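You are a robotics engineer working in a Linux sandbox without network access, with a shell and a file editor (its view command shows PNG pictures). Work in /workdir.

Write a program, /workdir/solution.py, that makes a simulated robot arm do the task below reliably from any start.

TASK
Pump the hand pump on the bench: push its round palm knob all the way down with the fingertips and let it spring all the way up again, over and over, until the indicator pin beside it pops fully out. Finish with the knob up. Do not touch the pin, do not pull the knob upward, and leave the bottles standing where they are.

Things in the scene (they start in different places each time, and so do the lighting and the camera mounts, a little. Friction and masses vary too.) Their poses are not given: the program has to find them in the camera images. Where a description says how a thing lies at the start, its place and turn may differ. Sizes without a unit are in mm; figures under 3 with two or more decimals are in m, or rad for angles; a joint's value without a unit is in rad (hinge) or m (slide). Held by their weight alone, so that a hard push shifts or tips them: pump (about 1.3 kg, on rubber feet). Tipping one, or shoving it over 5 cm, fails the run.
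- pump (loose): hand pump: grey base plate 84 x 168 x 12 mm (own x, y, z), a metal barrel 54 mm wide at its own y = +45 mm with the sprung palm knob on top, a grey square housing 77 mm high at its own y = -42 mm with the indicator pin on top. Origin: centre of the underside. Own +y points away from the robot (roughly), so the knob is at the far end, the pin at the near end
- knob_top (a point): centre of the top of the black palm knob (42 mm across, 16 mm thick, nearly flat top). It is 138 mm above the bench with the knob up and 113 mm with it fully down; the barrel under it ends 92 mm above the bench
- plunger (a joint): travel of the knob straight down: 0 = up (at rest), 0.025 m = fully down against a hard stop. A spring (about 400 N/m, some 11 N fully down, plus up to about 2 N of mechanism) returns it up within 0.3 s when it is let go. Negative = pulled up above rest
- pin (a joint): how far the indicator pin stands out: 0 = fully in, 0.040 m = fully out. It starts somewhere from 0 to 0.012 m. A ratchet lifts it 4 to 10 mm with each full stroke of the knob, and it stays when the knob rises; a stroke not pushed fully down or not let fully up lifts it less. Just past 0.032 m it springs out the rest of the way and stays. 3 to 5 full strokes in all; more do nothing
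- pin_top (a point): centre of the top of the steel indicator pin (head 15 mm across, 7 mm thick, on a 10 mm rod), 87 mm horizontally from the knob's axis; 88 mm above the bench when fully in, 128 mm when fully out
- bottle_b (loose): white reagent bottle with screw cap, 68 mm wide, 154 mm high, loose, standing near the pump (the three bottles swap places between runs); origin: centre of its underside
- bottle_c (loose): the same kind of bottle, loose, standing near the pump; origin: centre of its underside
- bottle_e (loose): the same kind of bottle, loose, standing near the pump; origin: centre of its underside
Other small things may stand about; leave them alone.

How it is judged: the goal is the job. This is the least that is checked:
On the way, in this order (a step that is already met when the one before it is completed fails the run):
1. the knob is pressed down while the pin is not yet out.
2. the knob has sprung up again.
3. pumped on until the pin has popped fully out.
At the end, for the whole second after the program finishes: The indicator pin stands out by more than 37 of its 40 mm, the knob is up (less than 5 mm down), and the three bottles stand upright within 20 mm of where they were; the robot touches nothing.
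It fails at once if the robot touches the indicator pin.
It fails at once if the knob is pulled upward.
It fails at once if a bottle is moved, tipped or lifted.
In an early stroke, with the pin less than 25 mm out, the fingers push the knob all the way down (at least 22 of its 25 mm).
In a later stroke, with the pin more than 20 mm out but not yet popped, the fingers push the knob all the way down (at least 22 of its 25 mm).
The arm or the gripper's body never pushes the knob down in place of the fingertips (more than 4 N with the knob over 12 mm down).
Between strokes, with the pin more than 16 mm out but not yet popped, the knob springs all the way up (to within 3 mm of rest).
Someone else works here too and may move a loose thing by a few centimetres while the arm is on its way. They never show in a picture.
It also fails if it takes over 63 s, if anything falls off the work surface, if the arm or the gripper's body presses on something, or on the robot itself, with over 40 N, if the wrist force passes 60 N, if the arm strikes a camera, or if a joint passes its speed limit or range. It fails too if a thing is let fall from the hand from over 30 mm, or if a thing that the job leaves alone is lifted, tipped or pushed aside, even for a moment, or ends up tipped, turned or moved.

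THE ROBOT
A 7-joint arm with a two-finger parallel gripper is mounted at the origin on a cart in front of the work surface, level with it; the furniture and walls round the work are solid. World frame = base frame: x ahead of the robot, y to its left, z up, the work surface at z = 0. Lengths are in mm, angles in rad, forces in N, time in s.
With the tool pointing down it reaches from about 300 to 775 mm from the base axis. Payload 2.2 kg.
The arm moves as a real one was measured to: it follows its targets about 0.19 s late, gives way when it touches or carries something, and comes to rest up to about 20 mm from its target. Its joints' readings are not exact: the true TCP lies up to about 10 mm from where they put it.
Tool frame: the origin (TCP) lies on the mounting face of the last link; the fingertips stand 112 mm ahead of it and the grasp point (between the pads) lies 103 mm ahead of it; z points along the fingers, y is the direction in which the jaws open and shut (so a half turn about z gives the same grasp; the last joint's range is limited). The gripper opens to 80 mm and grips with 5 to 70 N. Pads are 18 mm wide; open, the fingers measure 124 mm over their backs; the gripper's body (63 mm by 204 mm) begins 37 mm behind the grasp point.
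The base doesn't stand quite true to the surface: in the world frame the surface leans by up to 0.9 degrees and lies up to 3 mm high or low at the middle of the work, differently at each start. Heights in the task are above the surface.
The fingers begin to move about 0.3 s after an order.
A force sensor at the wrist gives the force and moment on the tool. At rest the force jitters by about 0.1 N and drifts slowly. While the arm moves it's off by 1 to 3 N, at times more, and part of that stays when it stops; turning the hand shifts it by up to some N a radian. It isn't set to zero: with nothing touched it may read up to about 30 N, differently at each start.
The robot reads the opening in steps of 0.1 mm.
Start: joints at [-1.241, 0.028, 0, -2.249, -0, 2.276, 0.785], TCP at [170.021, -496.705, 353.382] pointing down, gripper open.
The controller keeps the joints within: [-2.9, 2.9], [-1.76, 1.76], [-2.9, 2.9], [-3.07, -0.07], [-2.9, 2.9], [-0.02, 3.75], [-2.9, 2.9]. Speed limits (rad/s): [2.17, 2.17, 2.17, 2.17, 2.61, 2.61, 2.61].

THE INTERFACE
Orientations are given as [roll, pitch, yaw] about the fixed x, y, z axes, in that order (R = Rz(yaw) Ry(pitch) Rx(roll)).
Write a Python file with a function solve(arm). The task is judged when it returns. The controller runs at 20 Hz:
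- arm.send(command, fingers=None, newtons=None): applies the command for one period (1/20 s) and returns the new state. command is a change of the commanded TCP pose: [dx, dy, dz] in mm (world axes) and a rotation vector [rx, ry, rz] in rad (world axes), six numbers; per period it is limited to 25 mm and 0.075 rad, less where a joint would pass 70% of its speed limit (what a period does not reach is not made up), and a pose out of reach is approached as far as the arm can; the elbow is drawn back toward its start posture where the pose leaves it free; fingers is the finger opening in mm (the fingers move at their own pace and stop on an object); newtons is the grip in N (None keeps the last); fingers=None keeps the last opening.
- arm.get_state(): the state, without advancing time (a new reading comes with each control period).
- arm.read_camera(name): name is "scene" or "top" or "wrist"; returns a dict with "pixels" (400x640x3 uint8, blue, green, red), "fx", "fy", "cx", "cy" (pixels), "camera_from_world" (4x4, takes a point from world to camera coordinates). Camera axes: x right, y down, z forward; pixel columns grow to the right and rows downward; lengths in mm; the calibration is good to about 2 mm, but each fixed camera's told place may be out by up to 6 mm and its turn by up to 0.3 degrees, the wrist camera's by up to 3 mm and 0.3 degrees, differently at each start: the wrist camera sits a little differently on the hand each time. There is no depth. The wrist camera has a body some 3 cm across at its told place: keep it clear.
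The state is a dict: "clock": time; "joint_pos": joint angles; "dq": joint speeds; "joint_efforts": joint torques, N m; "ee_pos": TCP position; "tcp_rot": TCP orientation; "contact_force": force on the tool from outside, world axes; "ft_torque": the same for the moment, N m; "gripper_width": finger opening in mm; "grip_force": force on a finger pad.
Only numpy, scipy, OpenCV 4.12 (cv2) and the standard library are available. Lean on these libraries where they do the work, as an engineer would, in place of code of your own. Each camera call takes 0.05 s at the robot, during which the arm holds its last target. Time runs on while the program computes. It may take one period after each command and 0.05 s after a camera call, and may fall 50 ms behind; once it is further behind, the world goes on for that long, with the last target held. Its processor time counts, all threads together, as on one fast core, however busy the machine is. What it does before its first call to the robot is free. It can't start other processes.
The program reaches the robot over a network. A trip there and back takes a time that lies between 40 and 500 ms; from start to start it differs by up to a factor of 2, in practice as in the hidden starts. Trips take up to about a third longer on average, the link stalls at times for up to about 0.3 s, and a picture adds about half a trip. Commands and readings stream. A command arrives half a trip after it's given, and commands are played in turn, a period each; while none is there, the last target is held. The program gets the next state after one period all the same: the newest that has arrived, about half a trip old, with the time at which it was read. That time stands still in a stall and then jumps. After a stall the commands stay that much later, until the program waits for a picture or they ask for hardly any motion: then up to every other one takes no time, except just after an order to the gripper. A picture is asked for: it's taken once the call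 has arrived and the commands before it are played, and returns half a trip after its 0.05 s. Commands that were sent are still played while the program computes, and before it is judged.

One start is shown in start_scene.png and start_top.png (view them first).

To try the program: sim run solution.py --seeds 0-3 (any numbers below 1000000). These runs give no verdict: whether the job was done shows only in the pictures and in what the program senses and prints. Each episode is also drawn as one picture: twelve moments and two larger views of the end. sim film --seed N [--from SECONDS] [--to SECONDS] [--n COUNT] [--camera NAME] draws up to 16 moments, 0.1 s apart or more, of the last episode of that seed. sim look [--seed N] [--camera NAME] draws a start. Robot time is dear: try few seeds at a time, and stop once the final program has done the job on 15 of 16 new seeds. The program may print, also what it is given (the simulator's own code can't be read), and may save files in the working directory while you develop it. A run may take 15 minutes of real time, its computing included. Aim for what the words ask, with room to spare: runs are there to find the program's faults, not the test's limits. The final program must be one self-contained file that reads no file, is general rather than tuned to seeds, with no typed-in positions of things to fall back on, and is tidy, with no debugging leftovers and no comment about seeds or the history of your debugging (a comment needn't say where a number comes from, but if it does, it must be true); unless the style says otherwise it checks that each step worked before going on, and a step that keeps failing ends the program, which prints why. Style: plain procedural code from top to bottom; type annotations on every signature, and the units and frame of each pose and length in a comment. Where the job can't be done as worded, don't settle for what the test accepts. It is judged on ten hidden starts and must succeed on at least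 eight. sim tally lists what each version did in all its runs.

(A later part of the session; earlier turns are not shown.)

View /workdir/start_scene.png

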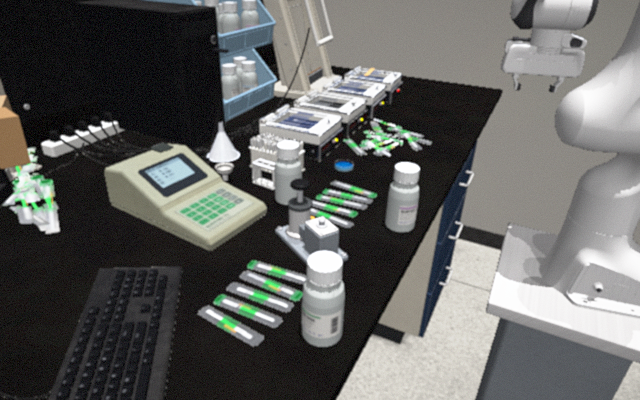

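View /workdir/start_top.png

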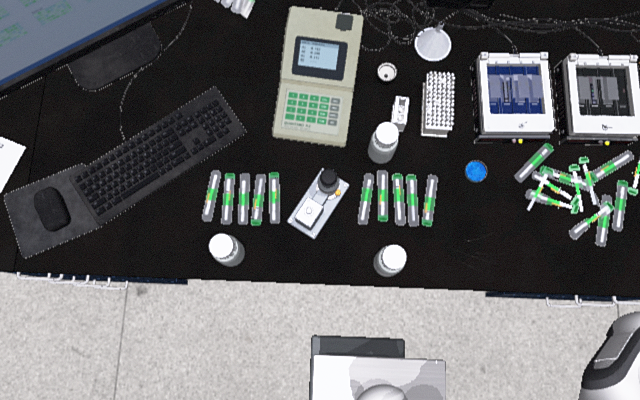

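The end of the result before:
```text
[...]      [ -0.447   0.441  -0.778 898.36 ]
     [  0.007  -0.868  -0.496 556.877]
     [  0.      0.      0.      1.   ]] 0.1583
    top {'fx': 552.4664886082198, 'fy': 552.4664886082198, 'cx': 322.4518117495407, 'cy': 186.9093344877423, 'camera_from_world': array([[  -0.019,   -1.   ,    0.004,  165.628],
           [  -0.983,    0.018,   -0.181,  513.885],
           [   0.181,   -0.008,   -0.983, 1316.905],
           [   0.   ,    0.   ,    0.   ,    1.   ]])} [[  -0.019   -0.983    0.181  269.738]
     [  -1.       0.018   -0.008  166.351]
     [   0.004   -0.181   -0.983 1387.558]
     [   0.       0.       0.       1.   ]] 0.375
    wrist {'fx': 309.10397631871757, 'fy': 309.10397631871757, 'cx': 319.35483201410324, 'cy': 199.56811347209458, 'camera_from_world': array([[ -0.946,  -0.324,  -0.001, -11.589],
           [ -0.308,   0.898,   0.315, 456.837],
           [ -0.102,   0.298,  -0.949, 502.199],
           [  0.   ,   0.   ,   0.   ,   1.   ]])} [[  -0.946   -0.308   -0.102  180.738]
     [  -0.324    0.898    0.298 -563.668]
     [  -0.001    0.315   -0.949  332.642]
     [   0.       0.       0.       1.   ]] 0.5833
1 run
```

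```bash
cd /workdir; cat > probe1.py <<'E'
import pickle,numpy as np,time
from scipy.spatial.transform import Rotation as Rot
def solve(arm):
    np.set_printoptions(precision=2,suppress=True)
    s=arm.get_state(); L=[];P=[]
    cmd=np.array([170.021,-496.705,353.382,-1.241])
    def step(t,f=None):
        d=t-cmd
        s=arm.send([d[0],d[1],d[2],0,0,d[3]],fingers=f); cmd[:]=t; L.append((cmd.copy(),s)); return s
    def line(t,T):
        a=cmd.copy(); n=int(T*20)
        for i in range(1,n+1):
            u=i/n; step(a+(np.array(t)-a)*u*u*(3-2*u))
    def hold(T):
        for i in range(int(T*20)): s=step(cmd.copy())
        return s
    def snap(*ns):
        s=hold(1.0); print(s['clock'],cmd,s['ee_pos']-cmd[:3],s['tcp_rot'],s['contact_force'],s['joint_pos'])
        for n in ns: P.append((n,arm.read_camera(n),arm.get_state()))
    P.append(('top',arm.read_camera('top'),s))
    step(cmd.copy(),0)
    g=np.array([563,142,380,np.pi]); a=cmd.copy(); n=100
    for i in range(1,n+1):
        u=i/n;u=u*u*(3-2*u)
        r=np.hypot(*a[:2])*(1-u)+np.hypot(*g[:2])*u; th=np.arctan2(a[1],a[0])*(1-u)+np.arctan2(g[1],g[0])*u
        step(np.array([r*np.cos(th),r*np.sin(th),a[2]+(g[2]-a[2])*min(1,3*u),a[3]+(g[3]-a[3])*u]))
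    snap('wrist','scene','top')
    line([563,142,320,np.pi],1); snap('wrist')
    line([563,142,285,np.pi],1); snap('wrist','scene')
    line([563,142,320,np.pi],1); snap('wrist')
    line([563,142,320,np.pi-1],1.5); snap('wrist')
    pickle.dump((L,P),open('d/p1.pkl','wb'))
E
sim run probe1.py --seeds 1; python3 -c "
import pickle,cv2,numpy as np
L,P=pickle.load(open('d/p1.pkl','rb'))
ims=[p[1]['pixels'] for p in P[1:]]
cv2.imwrite('m.png',np.vstack([np.hstack(ims[i:i+2]) for i in (0,2,4,6)]))"
```

View /workdir/m.png

```text
seed 1: ran (17.77 s)
  peaks (forces smoothed over 0.04 s; joint_speed as a share of its limit): {'wrist_N': 0.45, 'joint_speed': 0.37}
  printed:
    6.2083 [563.   142.   380.     3.14] [-4.43 -0.43 -6.46] [-3.14  0.01  3.12] [-2.07 -3.88 -2.06] [-0.04  0.15  0.3  -2.05 -0.06  2.2  -2.05]
    8.85 [563.   142.   320.     3.14] [ 0.55  0.54 -3.99] [-3.13 -0.02  3.13] [-1.88 -4.   -1.96] [ 0.11  0.24  0.15 -2.06 -0.06  2.28 -2.05]
    11.0583 [563.   142.   285.     3.14] [ 0.3   0.54 -2.76] [-3.13 -0.02  3.13] [-1.81 -3.95 -2.01] [ 0.18  0.29  0.07 -2.09 -0.05  2.36 -2.06]
    13.4917 [563.   142.   320.     3.14] [  0.39   0.57 -10.77] [-3.13  0.01  3.13] [-1.9  -3.94 -2.26] [ 0.21  0.25  0.04 -2.08 -0.03  2.33 -2.07]
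    16.2083 [563.   142.   320.     2.14] [  0.8   -1.07 -10.74] [3.14 0.01 2.17] [-1.74 -2.52 -2.35] [ 0.29  0.25 -0.05 -2.08  0.01  2.33 -1.14]
seed 1 drawn, picture: /workdir/pics/film_2_1.png
1 run
```

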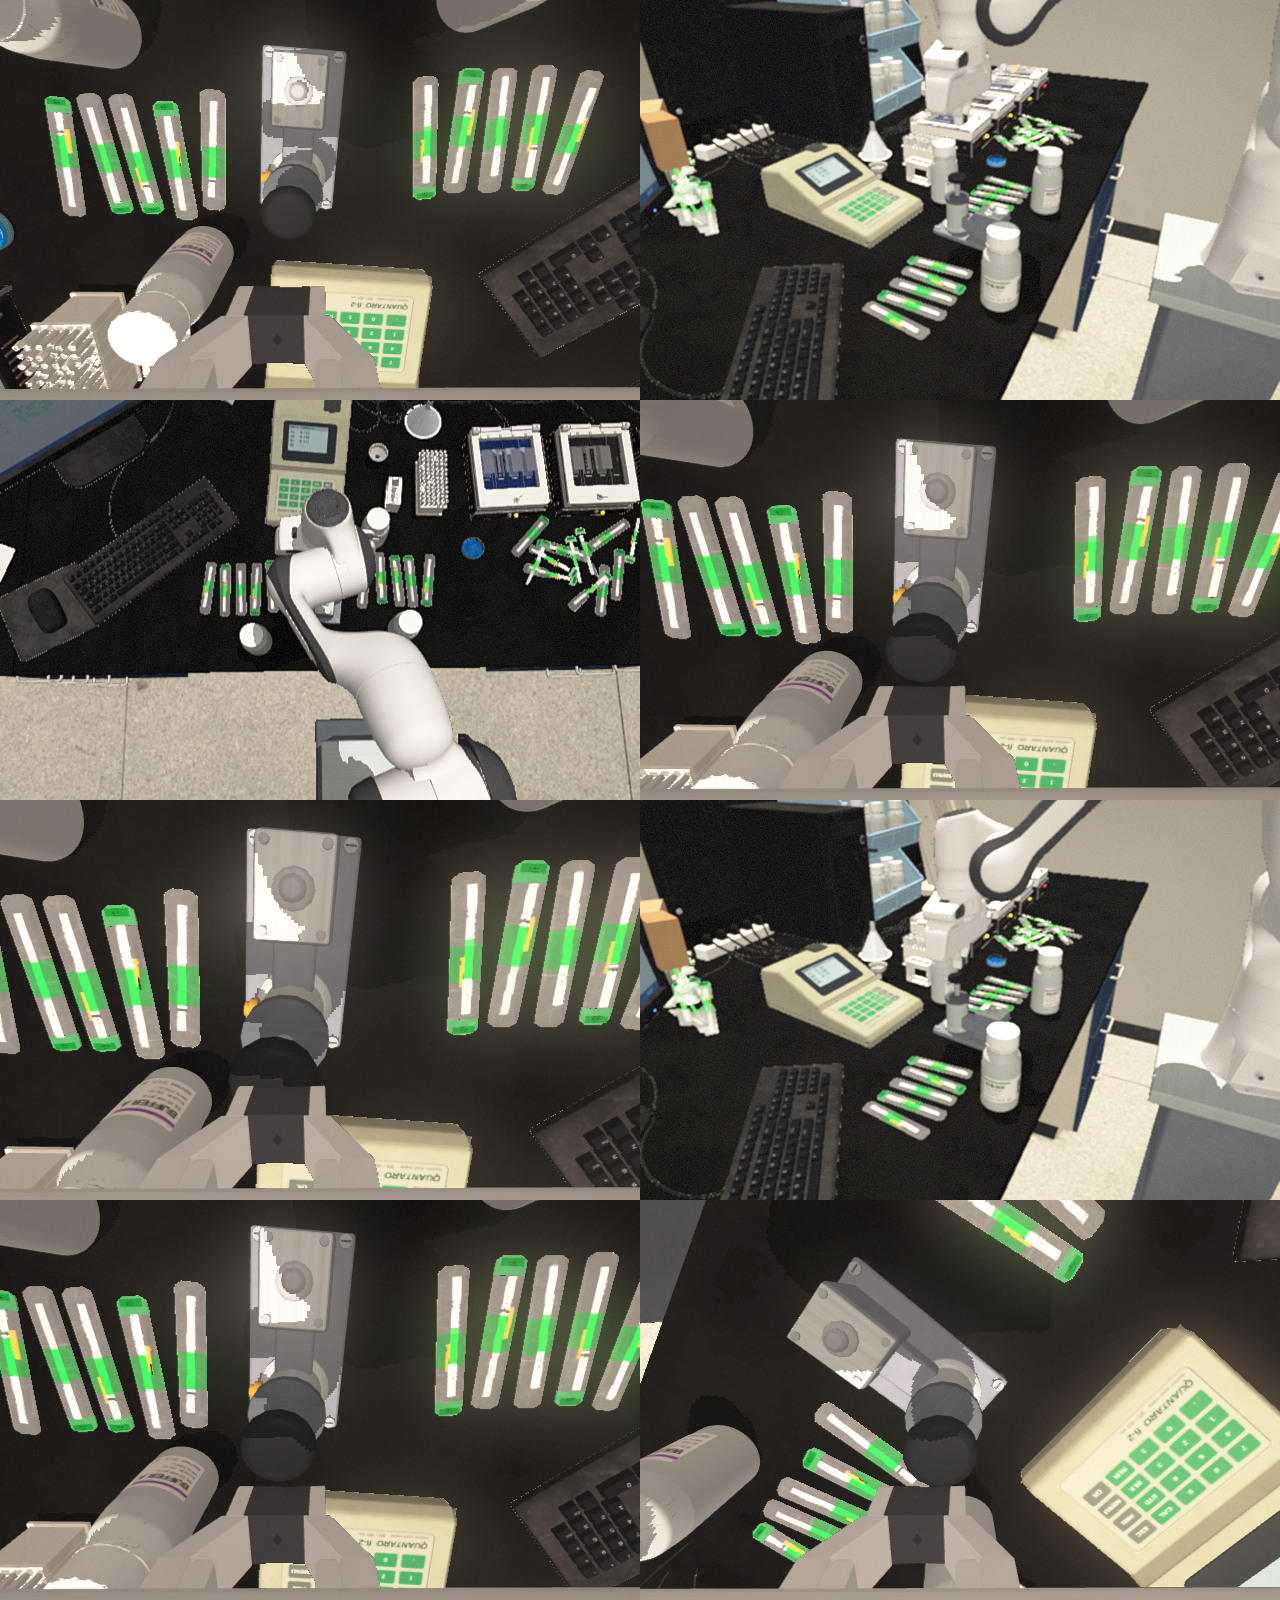

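```bash
cd /workdir; cat > u.py <<'E'
import pickle,cv2,numpy as np
np.set_printoptions(precision=2,suppress=True,linewidth=160)
def bp(c,u,v,z):
    T=np.linalg.inv(c['camera_from_world']); d=T[:3,:3]@[(u-c['cx'])/c['fx'],(v-c['cy'])/c['fy'],1]
    return T[:3,3]+d*(z-T[2,3])/d[2]
def pr(c,p):
    q=np.asarray(p,float)@c['camera_from_world'][:3,:3].T+c['camera_from_world'][:3,3]
    return np.stack([q[...,0]/q[...,2]*c['fx']+c['cx'],q[...,1]/q[...,2]*c['fy']+c['cy']],-1)
def rect(c,x,y,z,h=110,s=3):
    g=(np.arange(2*h*s)-h*s)/s
    X,Y=np.meshgrid(g,g); uv=pr(c,np.stack([x-Y,y-X,0*X+z],-1)).astype(np.float32)
    return cv2.remap(c['pixels'],uv[...,0],uv[...,1],cv2.INTER_CUBIC)
E
python3 -c "
from u import *
L,P=pickle.load(open('d/p1.pkl','rb'))
print(bp(P[1][1],288,211,136),bp(P[4][1],281,247,136),bp(P[7][1],279,246,136),bp(P[8][1],301,250,136))
from scipy.spatial.transform import Rotation as R
for i in (1,4,5,8):
  s=P[i][2];print(pr(P[i][1],s['ee_pos']+R.from_euler('xyz',s['tcp_rot']).apply([[0,0,112],[9,0,112]])))
a=[rect(P[4][1],520,145,z) for z in (12,77,136)]+[rect(P[1][1],520,145,77),rect(P[0][1],520,145,12),cv2.resize(P[6][1]['pixels'][150:260,280:390],(660,660),interpolation=cv2.INTER_CUBIC)]
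cv2.imwrite('m.png',np.vstack([np.hstack(a[:3]),np.hstack(a[3:])]))
for c,s in L[100:260:4]: print(round(s['clock'],2),c,s['ee_pos'],s['contact_force'],s['gripper_width'])
"
```

View /workdir/m.png

```text
[575.19 128.35 136.  ] [575.39 128.9  136.  ] [575.94 129.97 136.  ] [573.81 129.64 136.  ]
[[286.33 296.73]
 [285.46 274.53]]
[[286.82 296.45]
 [285.97 274.23]]
[[286.85 296.51]
 [286.01 274.29]]
[[286.84 296.54]
 [286.   274.31]]
5.21 [563.   142.   380.     3.14] [558.33 135.01 374.73] [-1.82 -3.52 -2.32] 0.4169999999999999
5.41 [563.   142.   380.     3.14] [557.28 141.83 374.62] [-2.22 -4.02 -2.58] 0.4169999999999999
5.61 [563.   142.   380.     3.14] [557.58 142.21 374.35] [-2.   -3.86 -2.22] 0.4169999999999999
5.81 [563.   142.   380.     3.14] [558.09 141.44 374.03] [-2.08 -4.12 -2.24] 0.4169999999999999
6.01 [563.   142.   380.     3.14] [558.36 141.48 373.77] [-2.11 -3.97 -2.11] 0.4169999999999999
6.21 [563.   142.   380.     3.14] [558.57 141.57 373.54] [-2.07 -3.88 -2.06] 0.4169999999999999
7.05 [563.   142.   373.76   3.14] [558.9  141.6  373.29] [-1.94 -3.93 -2.2 ] 0.4169999999999999
7.25 [563.   142.   358.88   3.14] [559.01 141.41 372.46] [-2.05 -4.09 -1.9 ] 0.4169999999999999
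7.45 [563.   142.   341.12   3.14] [559.46 141.63 364.6 ] [-1.66 -3.91 -0.96] 0.4169999999999999
7.65 [563.   142.   326.24   3.14] [561.59 142.1  349.13] [-2.14 -4.66 -1.66] 0.4169999999999999
7.85 [563.   142.   320.     3.14] [562.73 142.18 330.82] [-2.6  -3.32 -2.41] 0.4169999999999999
8.05 [563.   142.   320.     3.14] [563.13 142.25 318.76] [-2.31 -3.45 -2.83] 0.4169999999999999
8.25 [563.   142.   320.     3.14] [563.42 142.41 316.58] [-1.95 -3.88 -2.14] 0.4169999999999999
8.45 [563.   142.   320.     3.14] [563.46 142.6  316.38] [-1.73 -3.86 -2.06] 0.4169999999999999
8.65 [563.   142.   320.     3.14] [563.5  142.59 316.18] [-1.99 -3.85 -2.03] 0.4169999999999999
8.85 [563.   142.   320.     3.14] [563.55 142.54 316.01] [-1.88 -4.   -1.96] 0.4169999999999999
9.26 [563.   142.   316.36   3.14] [563.55 142.66 315.78] [-1.93 -3.87 -1.9 ] 0.4169999999999999
9.46 [563.   142.   307.68   3.14] [563.64 142.52 315.68] [-1.9  -3.82 -2.04] 0.4169999999999999
9.66 [563.   142.   297.32   3.14] [563.1  142.43 311.6 ] [-1.88 -4.33 -1.72] 0.4169999999999999
9.86 [563.   142.   288.64   3.14] [562.72 142.43 301.44] [-1.56 -4.2  -1.73] 0.4169999999999999
10.06 [563.   142.   285.     3.14] [562.83 142.39 290.64] [-1.32 -3.7  -1.76] 0.4169999999999999
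10.26 [563.   142.   285.     3.14] [563.11 142.41 283.71] [-1.53 -4.13 -1.9 ] 0.4169999999999999
10.46 [563.   142.   285.     3.14] [563.27 142.45 282.38] [-1.78 -3.92 -1.93] 0.4169999999999999
10.66 [563.   142.   285.     3.14] [563.29 142.53 282.34] [-1.83 -3.89 -1.92] 0.4169999999999999
10.86 [563.   142.   285.     3.14] [563.29 142.54 282.29] [-1.76 -3.9  -1.97] 0.4169999999999999
11.06 [563.   142.   285.     3.14] [563.3  142.54 282.24] [-1.81 -3.95 -2.01] 0.4169999999999999
11.69 [563.   142.   288.64   3.14] [563.3  142.57 282.17] [-1.81 -3.97 -2.06] 0.4169999999999999
11.89 [563.   142.   297.32   3.14] [563.31 142.52 282.15] [-1.72 -3.98 -1.93] 0.4169999999999999
12.09 [563.   142.   307.68   3.14] [563.37 142.56 282.97] [-1.42 -3.95 -2.83] 0.4169999999999999
12.29 [563.   142.   316.36   3.14] [563.96 142.67 290.28] [-1.65 -4.1  -2.14] 0.4169999999999999
12.49 [563.   142.   320.     3.14] [564.05 142.7  300.5 ] [-2.36 -3.97 -1.62] 0.4169999999999999
12.69 [563.   142.   320.     3.14] [563.63 142.65 307.84] [-2.16 -3.87 -1.47] 0.4169999999999999
12.89 [563.   142.   320.     3.14] [563.41 142.63 309.3 ] [-1.85 -3.98 -2.34] 0.4169999999999999
13.09 [563.   142.   320.     3.14] [563.39 142.58 309.26] [-1.83 -3.83 -2.34] 0.4169999999999999
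13.29 [563.   142.   320.     3.14] [563.39 142.56 309.25] [-1.91 -3.9  -2.23] 0.4169999999999999
13.49 [563.   142.   320.     3.14] [563.39 142.57 309.23] [-1.9  -3.94 -2.26] 0.4169999999999999
13.91 [563.   142.   320.     3.09] [563.38 142.58 309.22] [-1.79 -3.98 -2.31] 0.4169999999999999
14.11 [563.   142.   320.     2.97] [563.54 141.93 309.19] [-1.87 -3.92 -2.13] 0.4169999999999999
14.3 [563.   142.   320.     2.79] [564.   140.09 309.15] [-1.87 -3.92 -2.09] 0.4169999999999999
14.51 [563.   142.   320.     2.59] [563.95 140.3  309.11] [-2.26 -2.8  -2.93] 0.4169999999999999
```

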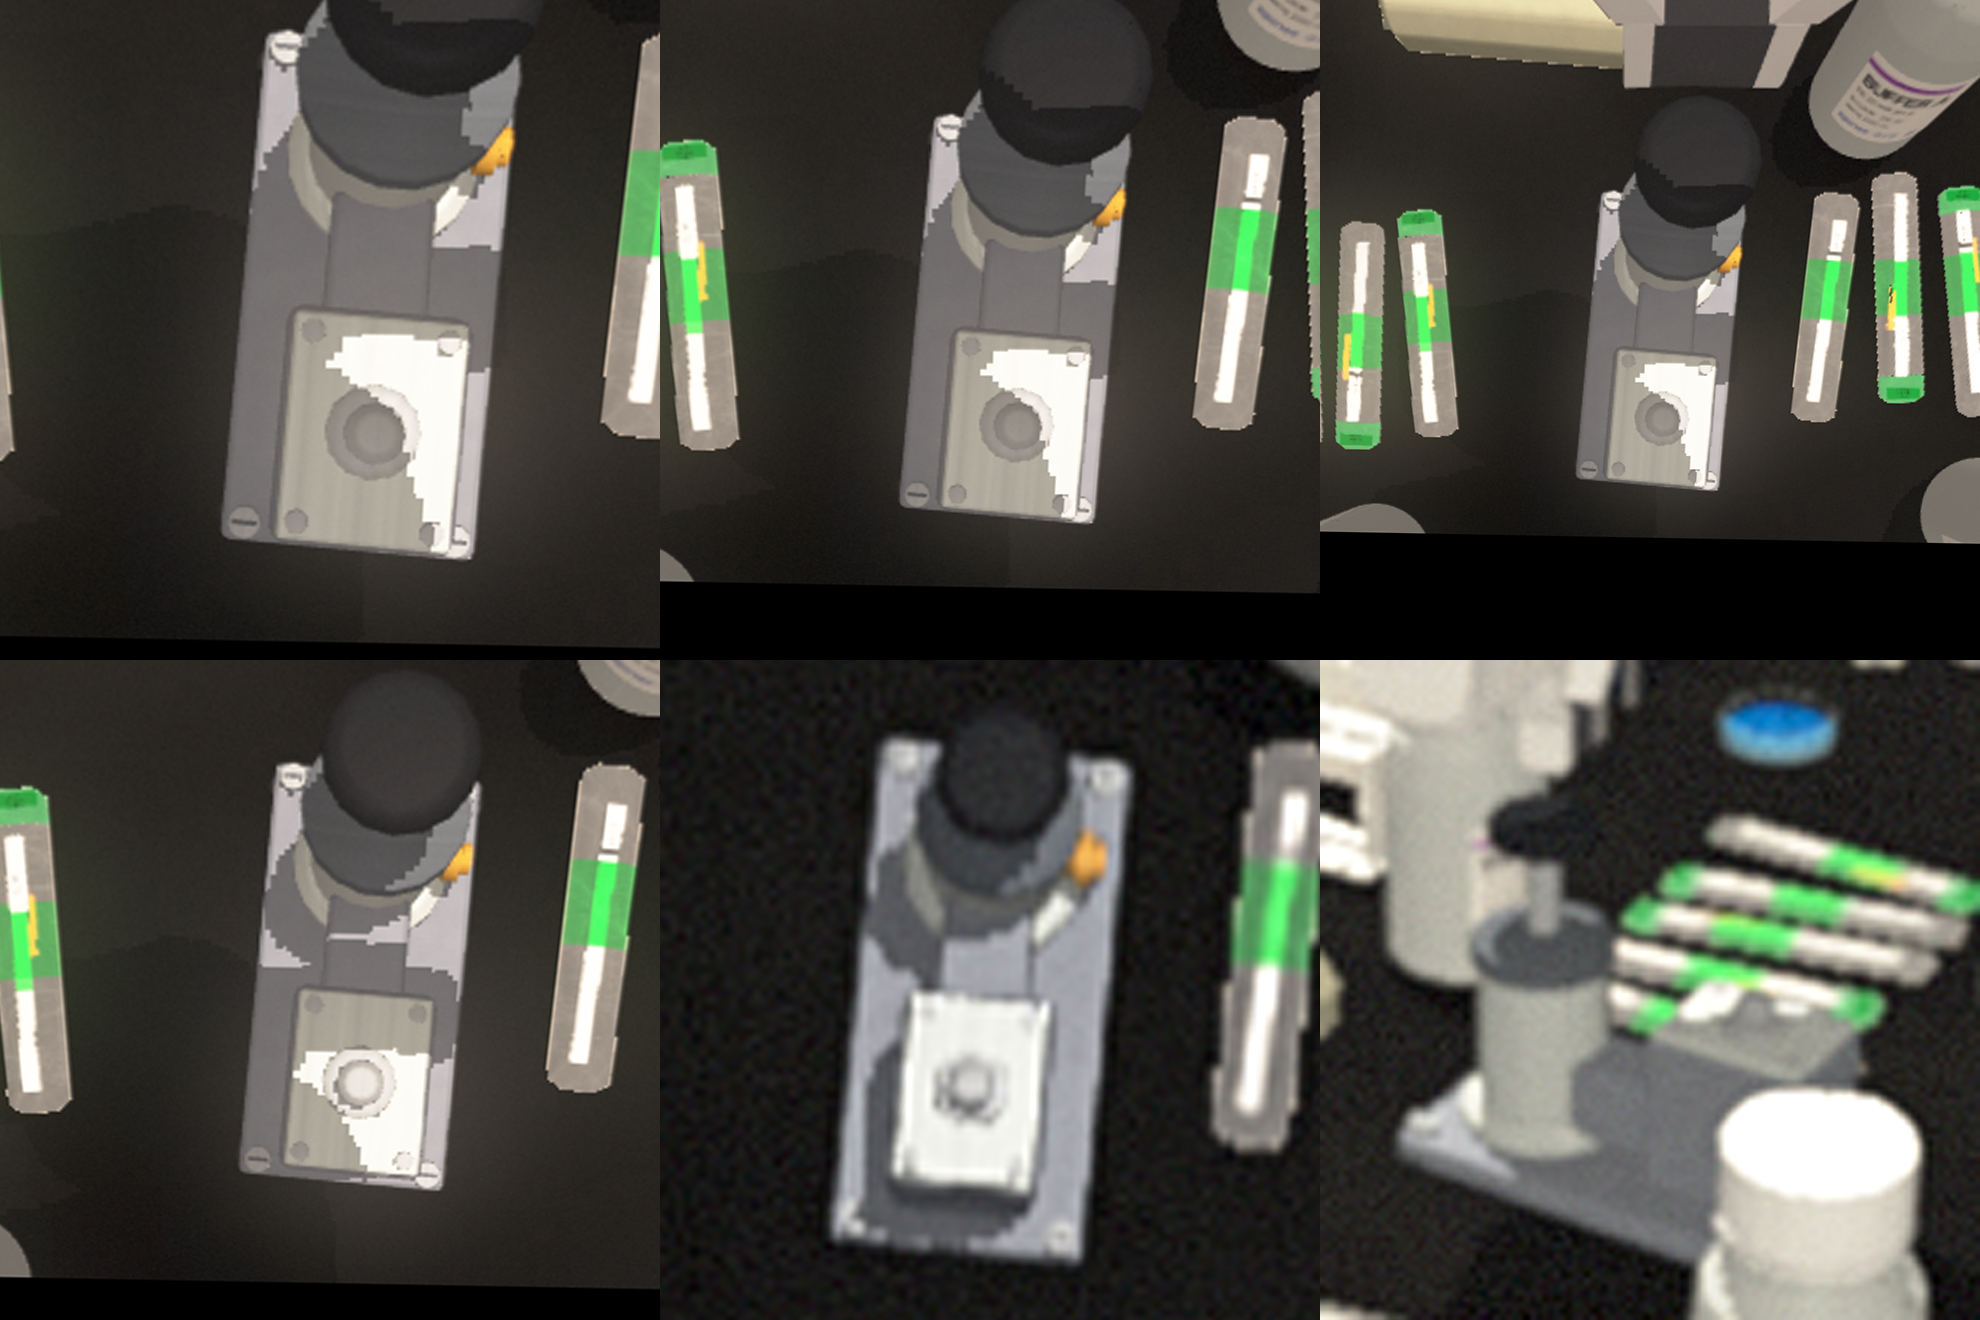

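```bash
cd /workdir; python3 - <<'E'
s=open('probe1.py').read()
i=s.index("    snap('wrist','scene','top')")
s=s[:i].replace("563,142,380","574,131,330")+'''    snap('wrist')
    X,Y=574,131
    line([X,Y,275,np.pi],1); s=hold(0.8); f0=s['contact_force'].copy()
    for k in range(5):
        v=0.75 if k==0 else 1.5
        while True:
            s=step(cmd-[0,0,v,0])
            if s['contact_force'][2]-f0[2]>15 or cmd[2]<190: break
        hold(0.8)
        line([X,Y,280,np.pi],1.0); snap('wrist','scene')
    line([X,Y,330,np.pi],1); snap('wrist')
    line([X+70,Y,330,np.pi],1); snap('wrist')
    line([X,Y,330,np.pi],1)
    line([X,Y,310,np.pi-1.2],1.5); snap('wrist')
    line([X-80,Y,330,np.pi-1.2],1.5); snap('wrist')
    pickle.dump((L,P),open('d/p2.pkl','wb'))
'''
open('probe2.py','w').write(s)
E
sim run probe2.py --seeds 1; python3 -c "
from u import *
L,P=pickle.load(open('d/p2.pkl','rb'))
ims=[p[1]['pixels'] for p in P[1:] if p[0]=='wrist']
sc=[cv2.resize(p[1]['pixels'][150:250,280:380],(256,400),interpolation=cv2.INTER_CUBIC) for p in P[1:] if p[0]=='scene']
cv2.imwrite('m.png',np.vstack([np.hstack(ims[i:i+2]) for i in (0,2,4,6,8)]+[np.hstack(sc)]))
for c,s in L[150:480:3]: print(round(s['clock'],2),round(c[2],1),s['ee_pos'],s['contact_force'],s['ft_torque'],s['tcp_rot'])
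"
```

View /workdir/m.png

```text
seed 1: ran (51.48 s)
  peaks (forces smoothed over 0.04 s; joint_speed as a share of its limit): {'wrist_N': 21.14, 'joint_speed': 0.44}
  printed:
    6.2083 [574.   131.   330.     3.14] [-3.91 -0.48 -7.06] [-3.13  0.01  3.13] [-2.06 -3.88 -2.05] [-0.08  0.25  0.32 -2.06 -0.11  2.3  -2.04]
    15.7167 [574.   131.   280.     3.14] [  0.1    0.49 -10.08] [-3.13  0.01  3.13] [-1.76 -4.07 -2.37] [ 0.2   0.33  0.02 -2.07 -0.03  2.41 -2.1 ]
    21.5583 [574.   131.   280.     3.14] [  0.06   0.49 -10.05] [-3.13  0.01  3.13] [-1.82 -4.   -2.32] [ 0.21  0.33  0.02 -2.07 -0.02  2.41 -2.1 ]
    27.3917 [574.   131.   280.     3.14] [  0.06   0.51 -10.04] [-3.13  0.01  3.13] [-1.86 -4.01 -2.24] [ 0.21  0.33  0.02 -2.07 -0.02  2.41 -2.1 ]
    33.1167 [574.   131.   280.     3.14] [  0.07   0.45 -10.15] [-3.13  0.01  3.13] [-2.02 -3.96 -2.09] [ 0.21  0.33  0.02 -2.07 -0.02  2.41 -2.1 ]
    38.8417 [574.   131.   280.     3.14] [  0.08   0.41 -10.13] [-3.13  0.01  3.13] [-1.77 -4.13 -2.1 ] [ 0.21  0.33  0.02 -2.07 -0.02  2.41 -2.1 ]
    41.275 [574.   131.   330.     3.14] [  0.43   0.47 -10.32] [-3.13  0.01  3.13] [-1.68 -4.07 -2.04] [ 0.21  0.25  0.02 -2.04 -0.02  2.3  -2.1 ]
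    43.4917 [644.   131.   330.     3.14] [-5.44  2.27 -5.53] [-3.13  0.01  3.13] [-2.12 -4.   -1.94] [ 0.21  0.42 -0.   -1.78 -0.02  2.21 -2.13]
    47.2 [574.   131.   310.     1.94] [ 0.86 -0.91 -1.21] [-3.13  0.    1.96] [-1.42 -2.34 -1.85] [ 0.3   0.27 -0.08 -2.04  0.02  2.3  -0.97]
    49.9167 [494.   131.   330.     1.94] [ 5.91  1.15 -6.73] [-3.12 -0.02  1.96] [-1.21 -2.38 -1.84] [ 0.3   0.06 -0.04 -2.29  0.02  2.33 -0.93]
seed 1 drawn, picture: /workdir/pics/film_3_1.png
1 run
7.92 275.0 [574.2  131.39 271.23] [-1.87 -4.07 -1.88] [-0.05 -0.06  0.07] [-3.13 -0.02  3.13]
8.07 275.0 [574.21 131.47 270.99] [-1.89 -3.95 -1.85] [-0.04 -0.06  0.07] [-3.13 -0.02  3.13]
8.22 275.0 [574.24 131.45 270.77] [-1.87 -4.02 -1.89] [-0.05 -0.06  0.07] [-3.13 -0.02  3.13]
8.38 272.8 [574.26 131.45 270.58] [-1.87 -4.   -1.79] [-0.05 -0.06  0.07] [-3.13 -0.02  3.13]
8.53 270.5 [574.31 131.46 270.42] [-1.89 -3.97 -2.03] [-0.05 -0.06  0.07] [-3.13 -0.02  3.13]
8.67 268.2 [574.39 131.46 270.29] [-1.99 -3.88 -1.89] [-0.05 -0.06  0.07] [-3.13 -0.02  3.13]
8.82 266.0 [574.3  131.46 269.23] [-1.77 -4.22 -1.88] [-0.05 -0.06  0.07] [-3.13 -0.02  3.13]
8.97 263.8 [574.17 131.47 267.01] [-2.17 -4.17 -2.2 ] [-0.05 -0.07  0.07] [-3.13 -0.02  3.13]
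9.12 261.5 [574.16 131.45 264.48] [-2.03 -3.9  -1.84] [-0.05 -0.06  0.08] [-3.13 -0.02  3.13]
9.28 259.2 [574.2  131.45 262.11] [-1.89 -3.77 -1.99] [-0.05 -0.06  0.07] [-3.13 -0.02  3.13]
9.43 257.0 [574.22 131.46 259.87] [-1.97 -3.73 -2.09] [-0.05 -0.07  0.07] [-3.13 -0.02  3.13]
9.57 254.8 [574.23 131.48 257.67] [-1.77 -3.57 -1.62] [-0.05 -0.06  0.07] [-3.13 -0.02  3.13]
9.72 252.5 [574.23 131.48 255.43] [-1.66 -4.15 -2.07] [-0.05 -0.05  0.07] [-3.13 -0.02  3.13]
9.88 250.2 [574.23 131.49 253.26] [-2.06 -4.08 -1.2 ] [-0.06 -0.    0.08] [-3.13 -0.02  3.13]
10.03 248.0 [574.2  131.5  251.96] [-2.28 -4.12 -0.94] [-0.07  0.03  0.08] [-3.13 -0.02  3.13]
10.18 245.8 [574.11 131.5  250.89] [-2.39 -3.97 -0.08] [-0.08  0.07  0.07] [-3.13 -0.01  3.13]
10.32 243.5 [574.03 131.5  249.57] [-2.3  -4.41  0.45] [-0.09  0.1   0.08] [-3.13 -0.01  3.13]
10.47 241.2 [573.98 131.51 249.02] [-3.11 -4.36  1.86] [-0.12  0.26  0.07] [-3.13 -0.01  3.13]
10.62 239.0 [573.83 131.49 248.54] [-2.82 -4.37  1.96] [-0.12  0.24  0.07] [-3.13 -0.01  3.13]
10.77 236.8 [573.74 131.48 247.37] [-3.42 -4.23  2.55] [-0.11  0.27  0.08] [-3.13 -0.01  3.13]
10.93 234.5 [573.68 131.48 245.8 ] [-3.28 -4.34  3.4 ] [-0.13  0.32  0.08] [-3.13 -0.01  3.13]
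11.07 232.2 [573.62 131.47 244.41] [-3.88 -4.34  4.14] [-0.14  0.36  0.08] [-3.13 -0.01  3.13]
11.22 230.0 [573.56 131.47 243.07] [-3.83 -4.27  4.41] [-0.15  0.4   0.08] [-3.13 -0.01  3.13]
11.38 227.8 [573.51 131.46 241.73] [-3.78 -4.42  5.06] [-0.16  0.44  0.08] [-3.13 -0.01  3.13]
11.53 225.5 [573.45 131.46 240.38] [-4.11 -4.82  5.31] [-0.17  0.48  0.08] [-3.13 -0.01  3.13]
11.68 223.2 [573.39 131.45 239.01] [-4.46 -4.88  5.96] [-0.18  0.53  0.08] [-3.13 -0.01  3.13]
11.82 221.0 [573.34 131.44 237.66] [-4.46 -4.55  6.51] [-0.18  0.56  0.08] [-3.13 -0.01  3.13]
11.97 218.8 [573.29 131.44 236.3 ] [-4.62 -5.18  7.15] [-0.2   0.61  0.08] [-3.13 -0.01  3.13]
12.12 216.5 [573.24 131.42 234.93] [-4.63 -4.76  7.44] [-0.21  0.65  0.09] [-3.13 -0.01  3.13]
12.28 214.2 [573.19 131.42 233.57] [-5.06 -4.63  8.1 ] [-0.22  0.69  0.08] [-3.13 -0.01  3.13]
12.43 212.0 [573.14 131.41 232.21] [-5.31 -4.95  8.94] [-0.23  0.73  0.08] [-3.13 -0.01  3.13]
12.57 209.8 [573.09 131.4  230.84] [-5.36 -4.75  9.57] [-0.25  0.77  0.09] [-3.13 -0.01  3.13]
12.72 207.5 [573.05 131.39 229.47] [-5.82 -5.06 10.08] [-0.25  0.81  0.08] [-3.13 -0.01  3.13]
12.88 205.2 [573.04 131.41 228.72] [-7.43 -5.16 12.86] [-0.35  1.23  0.08] [-3.13 -0.01  3.13]
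13.03 204.5 [573.03 131.4  228.7 ] [-7.45 -5.18 13.77] [-0.35  1.21  0.08] [-3.13 -0.01  3.13]
13.18 204.5 [573.02 131.4  228.67] [-7.92 -5.38 14.95] [-0.38  1.33  0.09] [-3.13 -0.01  3.13]
13.32 204.5 [573.01 131.39 228.65] [-7.97 -5.39 15.22] [-0.38  1.34  0.09] [-3.13 -0.01  3.13]
13.47 204.5 [573.02 131.39 228.65] [-8.16 -5.44 15.5 ] [-0.39  1.36  0.09] [-3.13 -0.01  3.13]
13.62 204.5 [573.02 131.39 228.65] [-8.03 -5.4  15.7 ] [-0.4   1.38  0.1 ] [-3.13 -0.01  3.13]
13.78 205.0 [573.02 131.38 228.64] [-8.2 -5.4 15.8] [-0.4   1.39  0.09] [-3.13 -0.01  3.13]
13.93 212.4 [573.02 131.38 228.64] [-8.28 -5.41 15.98] [-0.41  1.41  0.08] [-3.13 -0.01  3.13]
14.07 225.8 [573.03 131.37 228.68] [-8.05 -5.35 15.01] [-0.4   1.37  0.08] [-3.13 -0.01  3.13]
14.22 242.2 [573.07 131.37 228.92] [-7.4  -5.23  9.16] [-0.35  1.19  0.09] [-3.13 -0.01  3.13]
14.38 258.7 [573.12 131.37 231.17] [-8.8  -5.5   6.51] [-0.41  1.44  0.08] [-3.13 -0.    3.13]
14.53 272.1 [573.04 131.33 239.9 ] [-6.78 -4.46  2.39] [-0.3   0.97  0.05] [-3.13 -0.    3.13]
14.68 279.5 [573.45 131.39 251.72] [-1.57 -3.92 -1.94] [-0.07  0.01  0.07] [-3.13  0.    3.13]
14.82 280.0 [574.15 131.49 261.55] [-1.58 -4.3  -2.09] [-0.06 -0.03  0.07] [-3.13  0.01  3.13]
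14.97 280.0 [574.3  131.53 268.28] [-1.85 -4.15 -1.67] [-0.06 -0.03  0.07] [-3.13  0.01  3.13]
15.12 280.0 [574.17 131.55 270.  ] [-1.85 -4.13 -2.16] [-0.05 -0.04  0.07] [-3.13  0.01  3.13]
15.28 280.0 [574.11 131.53 269.95] [-1.96 -3.97 -2.36] [-0.06 -0.03  0.08] [-3.13  0.01  3.13]
15.43 280.0 [574.11 131.51 269.93] [-1.77 -4.15 -2.27] [-0.07 -0.03  0.07] [-3.13  0.01  3.13]
15.57 280.0 [574.11 131.49 269.93] [-1.84 -4.1  -2.3 ] [-0.06 -0.03  0.07] [-3.13  0.01  3.13]
15.72 280.0 [574.1  131.49 269.92] [-1.76 -4.07 -2.37] [-0.06 -0.02  0.07] [-3.13  0.01  3.13]
16.31 275.5 [574.1  131.5  269.92] [-1.9  -4.1  -2.32] [-0.06 -0.03  0.07] [-3.13  0.01  3.13]
16.46 271.0 [574.1  131.5  269.92] [-1.92 -4.16 -2.35] [-0.06 -0.02  0.08] [-3.13  0.01  3.13]
16.61 266.5 [574.1  131.49 269.89] [-1.87 -4.13 -2.25] [-0.06 -0.03  0.08] [-3.13  0.01  3.13]
16.76 262.0 [573.93 131.49 268.39] [-2.01 -3.95 -1.84] [-0.06 -0.03  0.07] [-3.13  0.01  3.13]
16.91 257.5 [573.5  131.41 264.47] [-1.46 -4.15 -2.16] [-0.05 -0.04  0.07] [-3.13  0.    3.13]
17.06 253.0 [572.95 131.27 259.79] [-2.07 -4.05 -2.26] [-0.05 -0.05  0.08] [-3.13 -0.01  3.13]
17.21 248.5 [572.49 131.16 255.44] [-2.08 -3.59 -2.47] [-0.06 -0.05  0.08] [-3.13 -0.01  3.13]
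17.36 244.0 [572.53 131.18 251.68] [-2.34 -4.55 -1.16] [-0.08  0.07  0.07] [-3.13 -0.02  3.13]
17.51 239.5 [572.6  131.21 249.18] [-3.28 -4.4   1.13] [-0.12  0.28  0.08] [-3.13 -0.02  3.13]
17.66 235.0 [572.61 131.21 247.95] [-4.23 -4.5   2.43] [-0.17  0.44  0.08] [-3.13 -0.02  3.13]
17.81 230.5 [572.49 131.19 245.86] [-4.28 -4.5   3.44] [-0.18  0.49  0.07] [-3.13 -0.01  3.13]
17.96 226.0 [572.39 131.17 242.93] [-4.59 -4.48  4.36] [-0.2   0.58  0.08] [-3.13 -0.01  3.13]
18.11 221.5 [572.29 131.15 240.07] [-4.72 -4.56  5.71] [-0.22  0.67  0.09] [-3.13 -0.01  3.13]
18.26 217.0 [572.18 131.13 237.37] [-5.02 -4.76  7.04] [-0.24  0.75  0.09] [-3.13 -0.01  3.13]
18.41 212.5 [572.07 131.12 234.68] [-5.35 -5.23  7.91] [-0.27  0.82  0.09] [-3.13 -0.01  3.13]
18.55 208.0 [571.98 131.1  232.1 ] [-6.32 -4.99  9.24] [-0.28  0.9   0.08] [-3.13 -0.01  3.13]
18.71 203.5 [571.87 131.09 229.21] [-6.37 -5.62 10.1 ] [-0.31  0.99  0.09] [-3.13 -0.01  3.13]
18.86 202.0 [571.87 131.08 228.69] [-9.35 -5.96 16.09] [-0.47  1.66  0.09] [-3.13 -0.01  3.13]
19.01 202.0 [571.84 131.08 228.65] [-9.62 -6.04 17.35] [-0.48  1.74  0.09] [-3.13 -0.01  3.13]
19.16 202.0 [571.84 131.09 228.64] [-9.63 -6.01 17.32] [-0.49  1.74  0.09] [-3.13 -0.01  3.13]
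19.31 202.0 [571.84 131.07 228.64] [-9.51 -6.09 17.38] [-0.49  1.74  0.09] [-3.13 -0.01  3.13]
19.46 202.0 [571.84 131.08 228.64] [-9.52 -5.99 17.35] [-0.48  1.73  0.09] [-3.13 -0.01  3.13]
19.61 202.6 [571.84 131.07 228.64] [-9.66 -6.02 17.41] [-0.49  1.74  0.09] [-3.13 -0.01  3.13]
19.76 210.1 [571.85 131.07 228.65] [-9.63 -5.99 17.4 ] [-0.49  1.74  0.08] [-3.13 -0.01  3.13]
19.91 224.0 [571.85 131.07 228.67] [-9.48 -6.02 16.59] [-0.47  1.71  0.09] [-3.13 -0.01  3.13]
20.06 241.0 [571.89 131.09 228.92] [-8.79 -5.62 10.17] [-0.42  1.49  0.09] [-3.13 -0.01  3.13]
20.21 258.0 [571.94 131.12 230.54] [-9.65 -5.26  6.64] [-0.44  1.65  0.07] [-3.13 -0.01  3.13]
20.36 271.9 [571.96 131.11 238.79] [-6.43 -4.79  2.7 ] [-0.28  0.93  0.07] [-3.13 -0.01  3.13]
20.51 279.4 [572.67 131.22 251.14] [-1.68 -3.75 -1.48] [-0.07  0.03  0.07] [-3.13  0.    3.13]
20.66 280.0 [573.89 131.44 261.5 ] [-2.21 -4.34 -2.23] [-0.06 -0.04  0.08] [-3.13  0.01  3.13]
20.81 280.0 [574.25 131.51 268.36] [-2.13 -4.21 -1.92] [-0.05 -0.04  0.07] [-3.13  0.01  3.13]
20.96 280.0 [574.13 131.54 270.02] [-1.86 -3.94 -2.44] [-0.06 -0.04  0.07] [-3.13  0.01  3.13]
21.11 280.0 [574.06 131.53 269.97] [-1.84 -4.02 -2.38] [-0.06 -0.03  0.07] [-3.13  0.01  3.13]
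21.26 280.0 [574.06 131.5  269.96] [-1.82 -3.99 -2.37] [-0.06 -0.03  0.07] [-3.13  0.01  3.13]
21.41 280.0 [574.06 131.48 269.95] [-1.78 -3.99 -2.42] [-0.06 -0.04  0.07] [-3.13  0.01  3.13]
21.56 280.0 [574.06 131.49 269.95] [-1.82 -4.   -2.32] [-0.06 -0.03  0.07] [-3.13  0.01  3.13]
22.14 275.5 [574.06 131.49 269.96] [-1.79 -3.95 -2.35] [-0.06 -0.02  0.08] [-3.13  0.01  3.13]
22.29 271.0 [574.06 131.5  269.96] [-1.8  -4.04 -2.26] [-0.06 -0.02  0.08] [-3.13  0.01  3.13]
22.44 266.5 [574.05 131.49 269.92] [-1.66 -4.04 -2.14] [-0.06 -0.04  0.07] [-3.13  0.01  3.13]
22.58 262.0 [573.9  131.49 268.56] [-1.23 -3.68 -1.64] [-0.06 -0.03  0.07] [-3.13  0.01  3.13]
22.74 257.5 [573.45 131.4  264.47] [-1.75 -4.47 -2.08] [-0.05 -0.04  0.08] [-3.13  0.    3.13]
22.89 253.0 [572.9  131.27 259.78] [-1.28 -3.72 -2.09] [-0.06 -0.05  0.07] [-3.13 -0.01  3.13]
23.04 248.5 [572.45 131.15 255.43] [-1.83 -3.95 -2.25] [-0.05 -0.04  0.06] [-3.13 -0.01  3.13]
23.19 244.0 [572.49 131.17 251.67] [-2.08 -4.17 -0.64] [-0.07  0.07  0.07] [-3.13 -0.02  3.13]
23.34 239.5 [572.56 131.19 249.18] [-3.79 -4.44  1.47] [-0.13  0.28  0.08] [-3.13 -0.02  3.13]
23.49 235.0 [572.57 131.2  247.93] [-3.95 -4.92  2.4 ] [-0.16  0.44  0.07] [-3.13 -0.02  3.13]
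23.64 230.5 [572.46 131.18 245.85] [-4.66 -4.57  3.45] [-0.18  0.49  0.08] [-3.13 -0.01  3.13]
23.79 226.0 [572.36 131.15 242.92] [-4.54 -5.    4.9 ] [-0.21  0.57  0.08] [-3.13 -0.01  3.13]
23.94 221.5 [572.26 131.14 240.06] [-4.75 -4.68  5.83] [-0.23  0.67  0.09] [-3.13 -0.01  3.13]
24.09 217.0 [572.15 131.12 237.37] [-5.53 -4.7   6.81] [-0.25  0.76  0.09] [-3.13 -0.01  3.13]
24.24 212.5 [572.04 131.1  234.67] [-5.64 -5.09  8.07] [-0.27  0.83  0.09] [-3.13 -0.01  3.13]
24.39 208.0 [571.94 131.07 231.94] [-6.31 -5.29  8.86] [-0.29  0.92  0.08] [-3.13 -0.01  3.13]
24.54 203.5 [571.84 131.04 229.2 ] [-6.2  -5.31  9.78] [-0.32  1.    0.09] [-3.13 -0.01  3.13]
24.69 202.0 [571.85 131.05 228.69] [-9.29 -5.78 16.02] [-0.48  1.67  0.09] [-3.13 -0.01  3.13]
24.84 202.0 [571.81 131.05 228.65] [-9.67 -5.91 17.55] [-0.49  1.75  0.08] [-3.13 -0.01  3.13]
24.99 202.0 [571.82 131.05 228.65] [-9.66 -5.83 17.36] [-0.5   1.75  0.09] [-3.13 -0.01  3.13]
25.14 202.0 [571.81 131.05 228.65] [-9.62 -5.93 17.48] [-0.5   1.75  0.09] [-3.13 -0.01  3.13]
```

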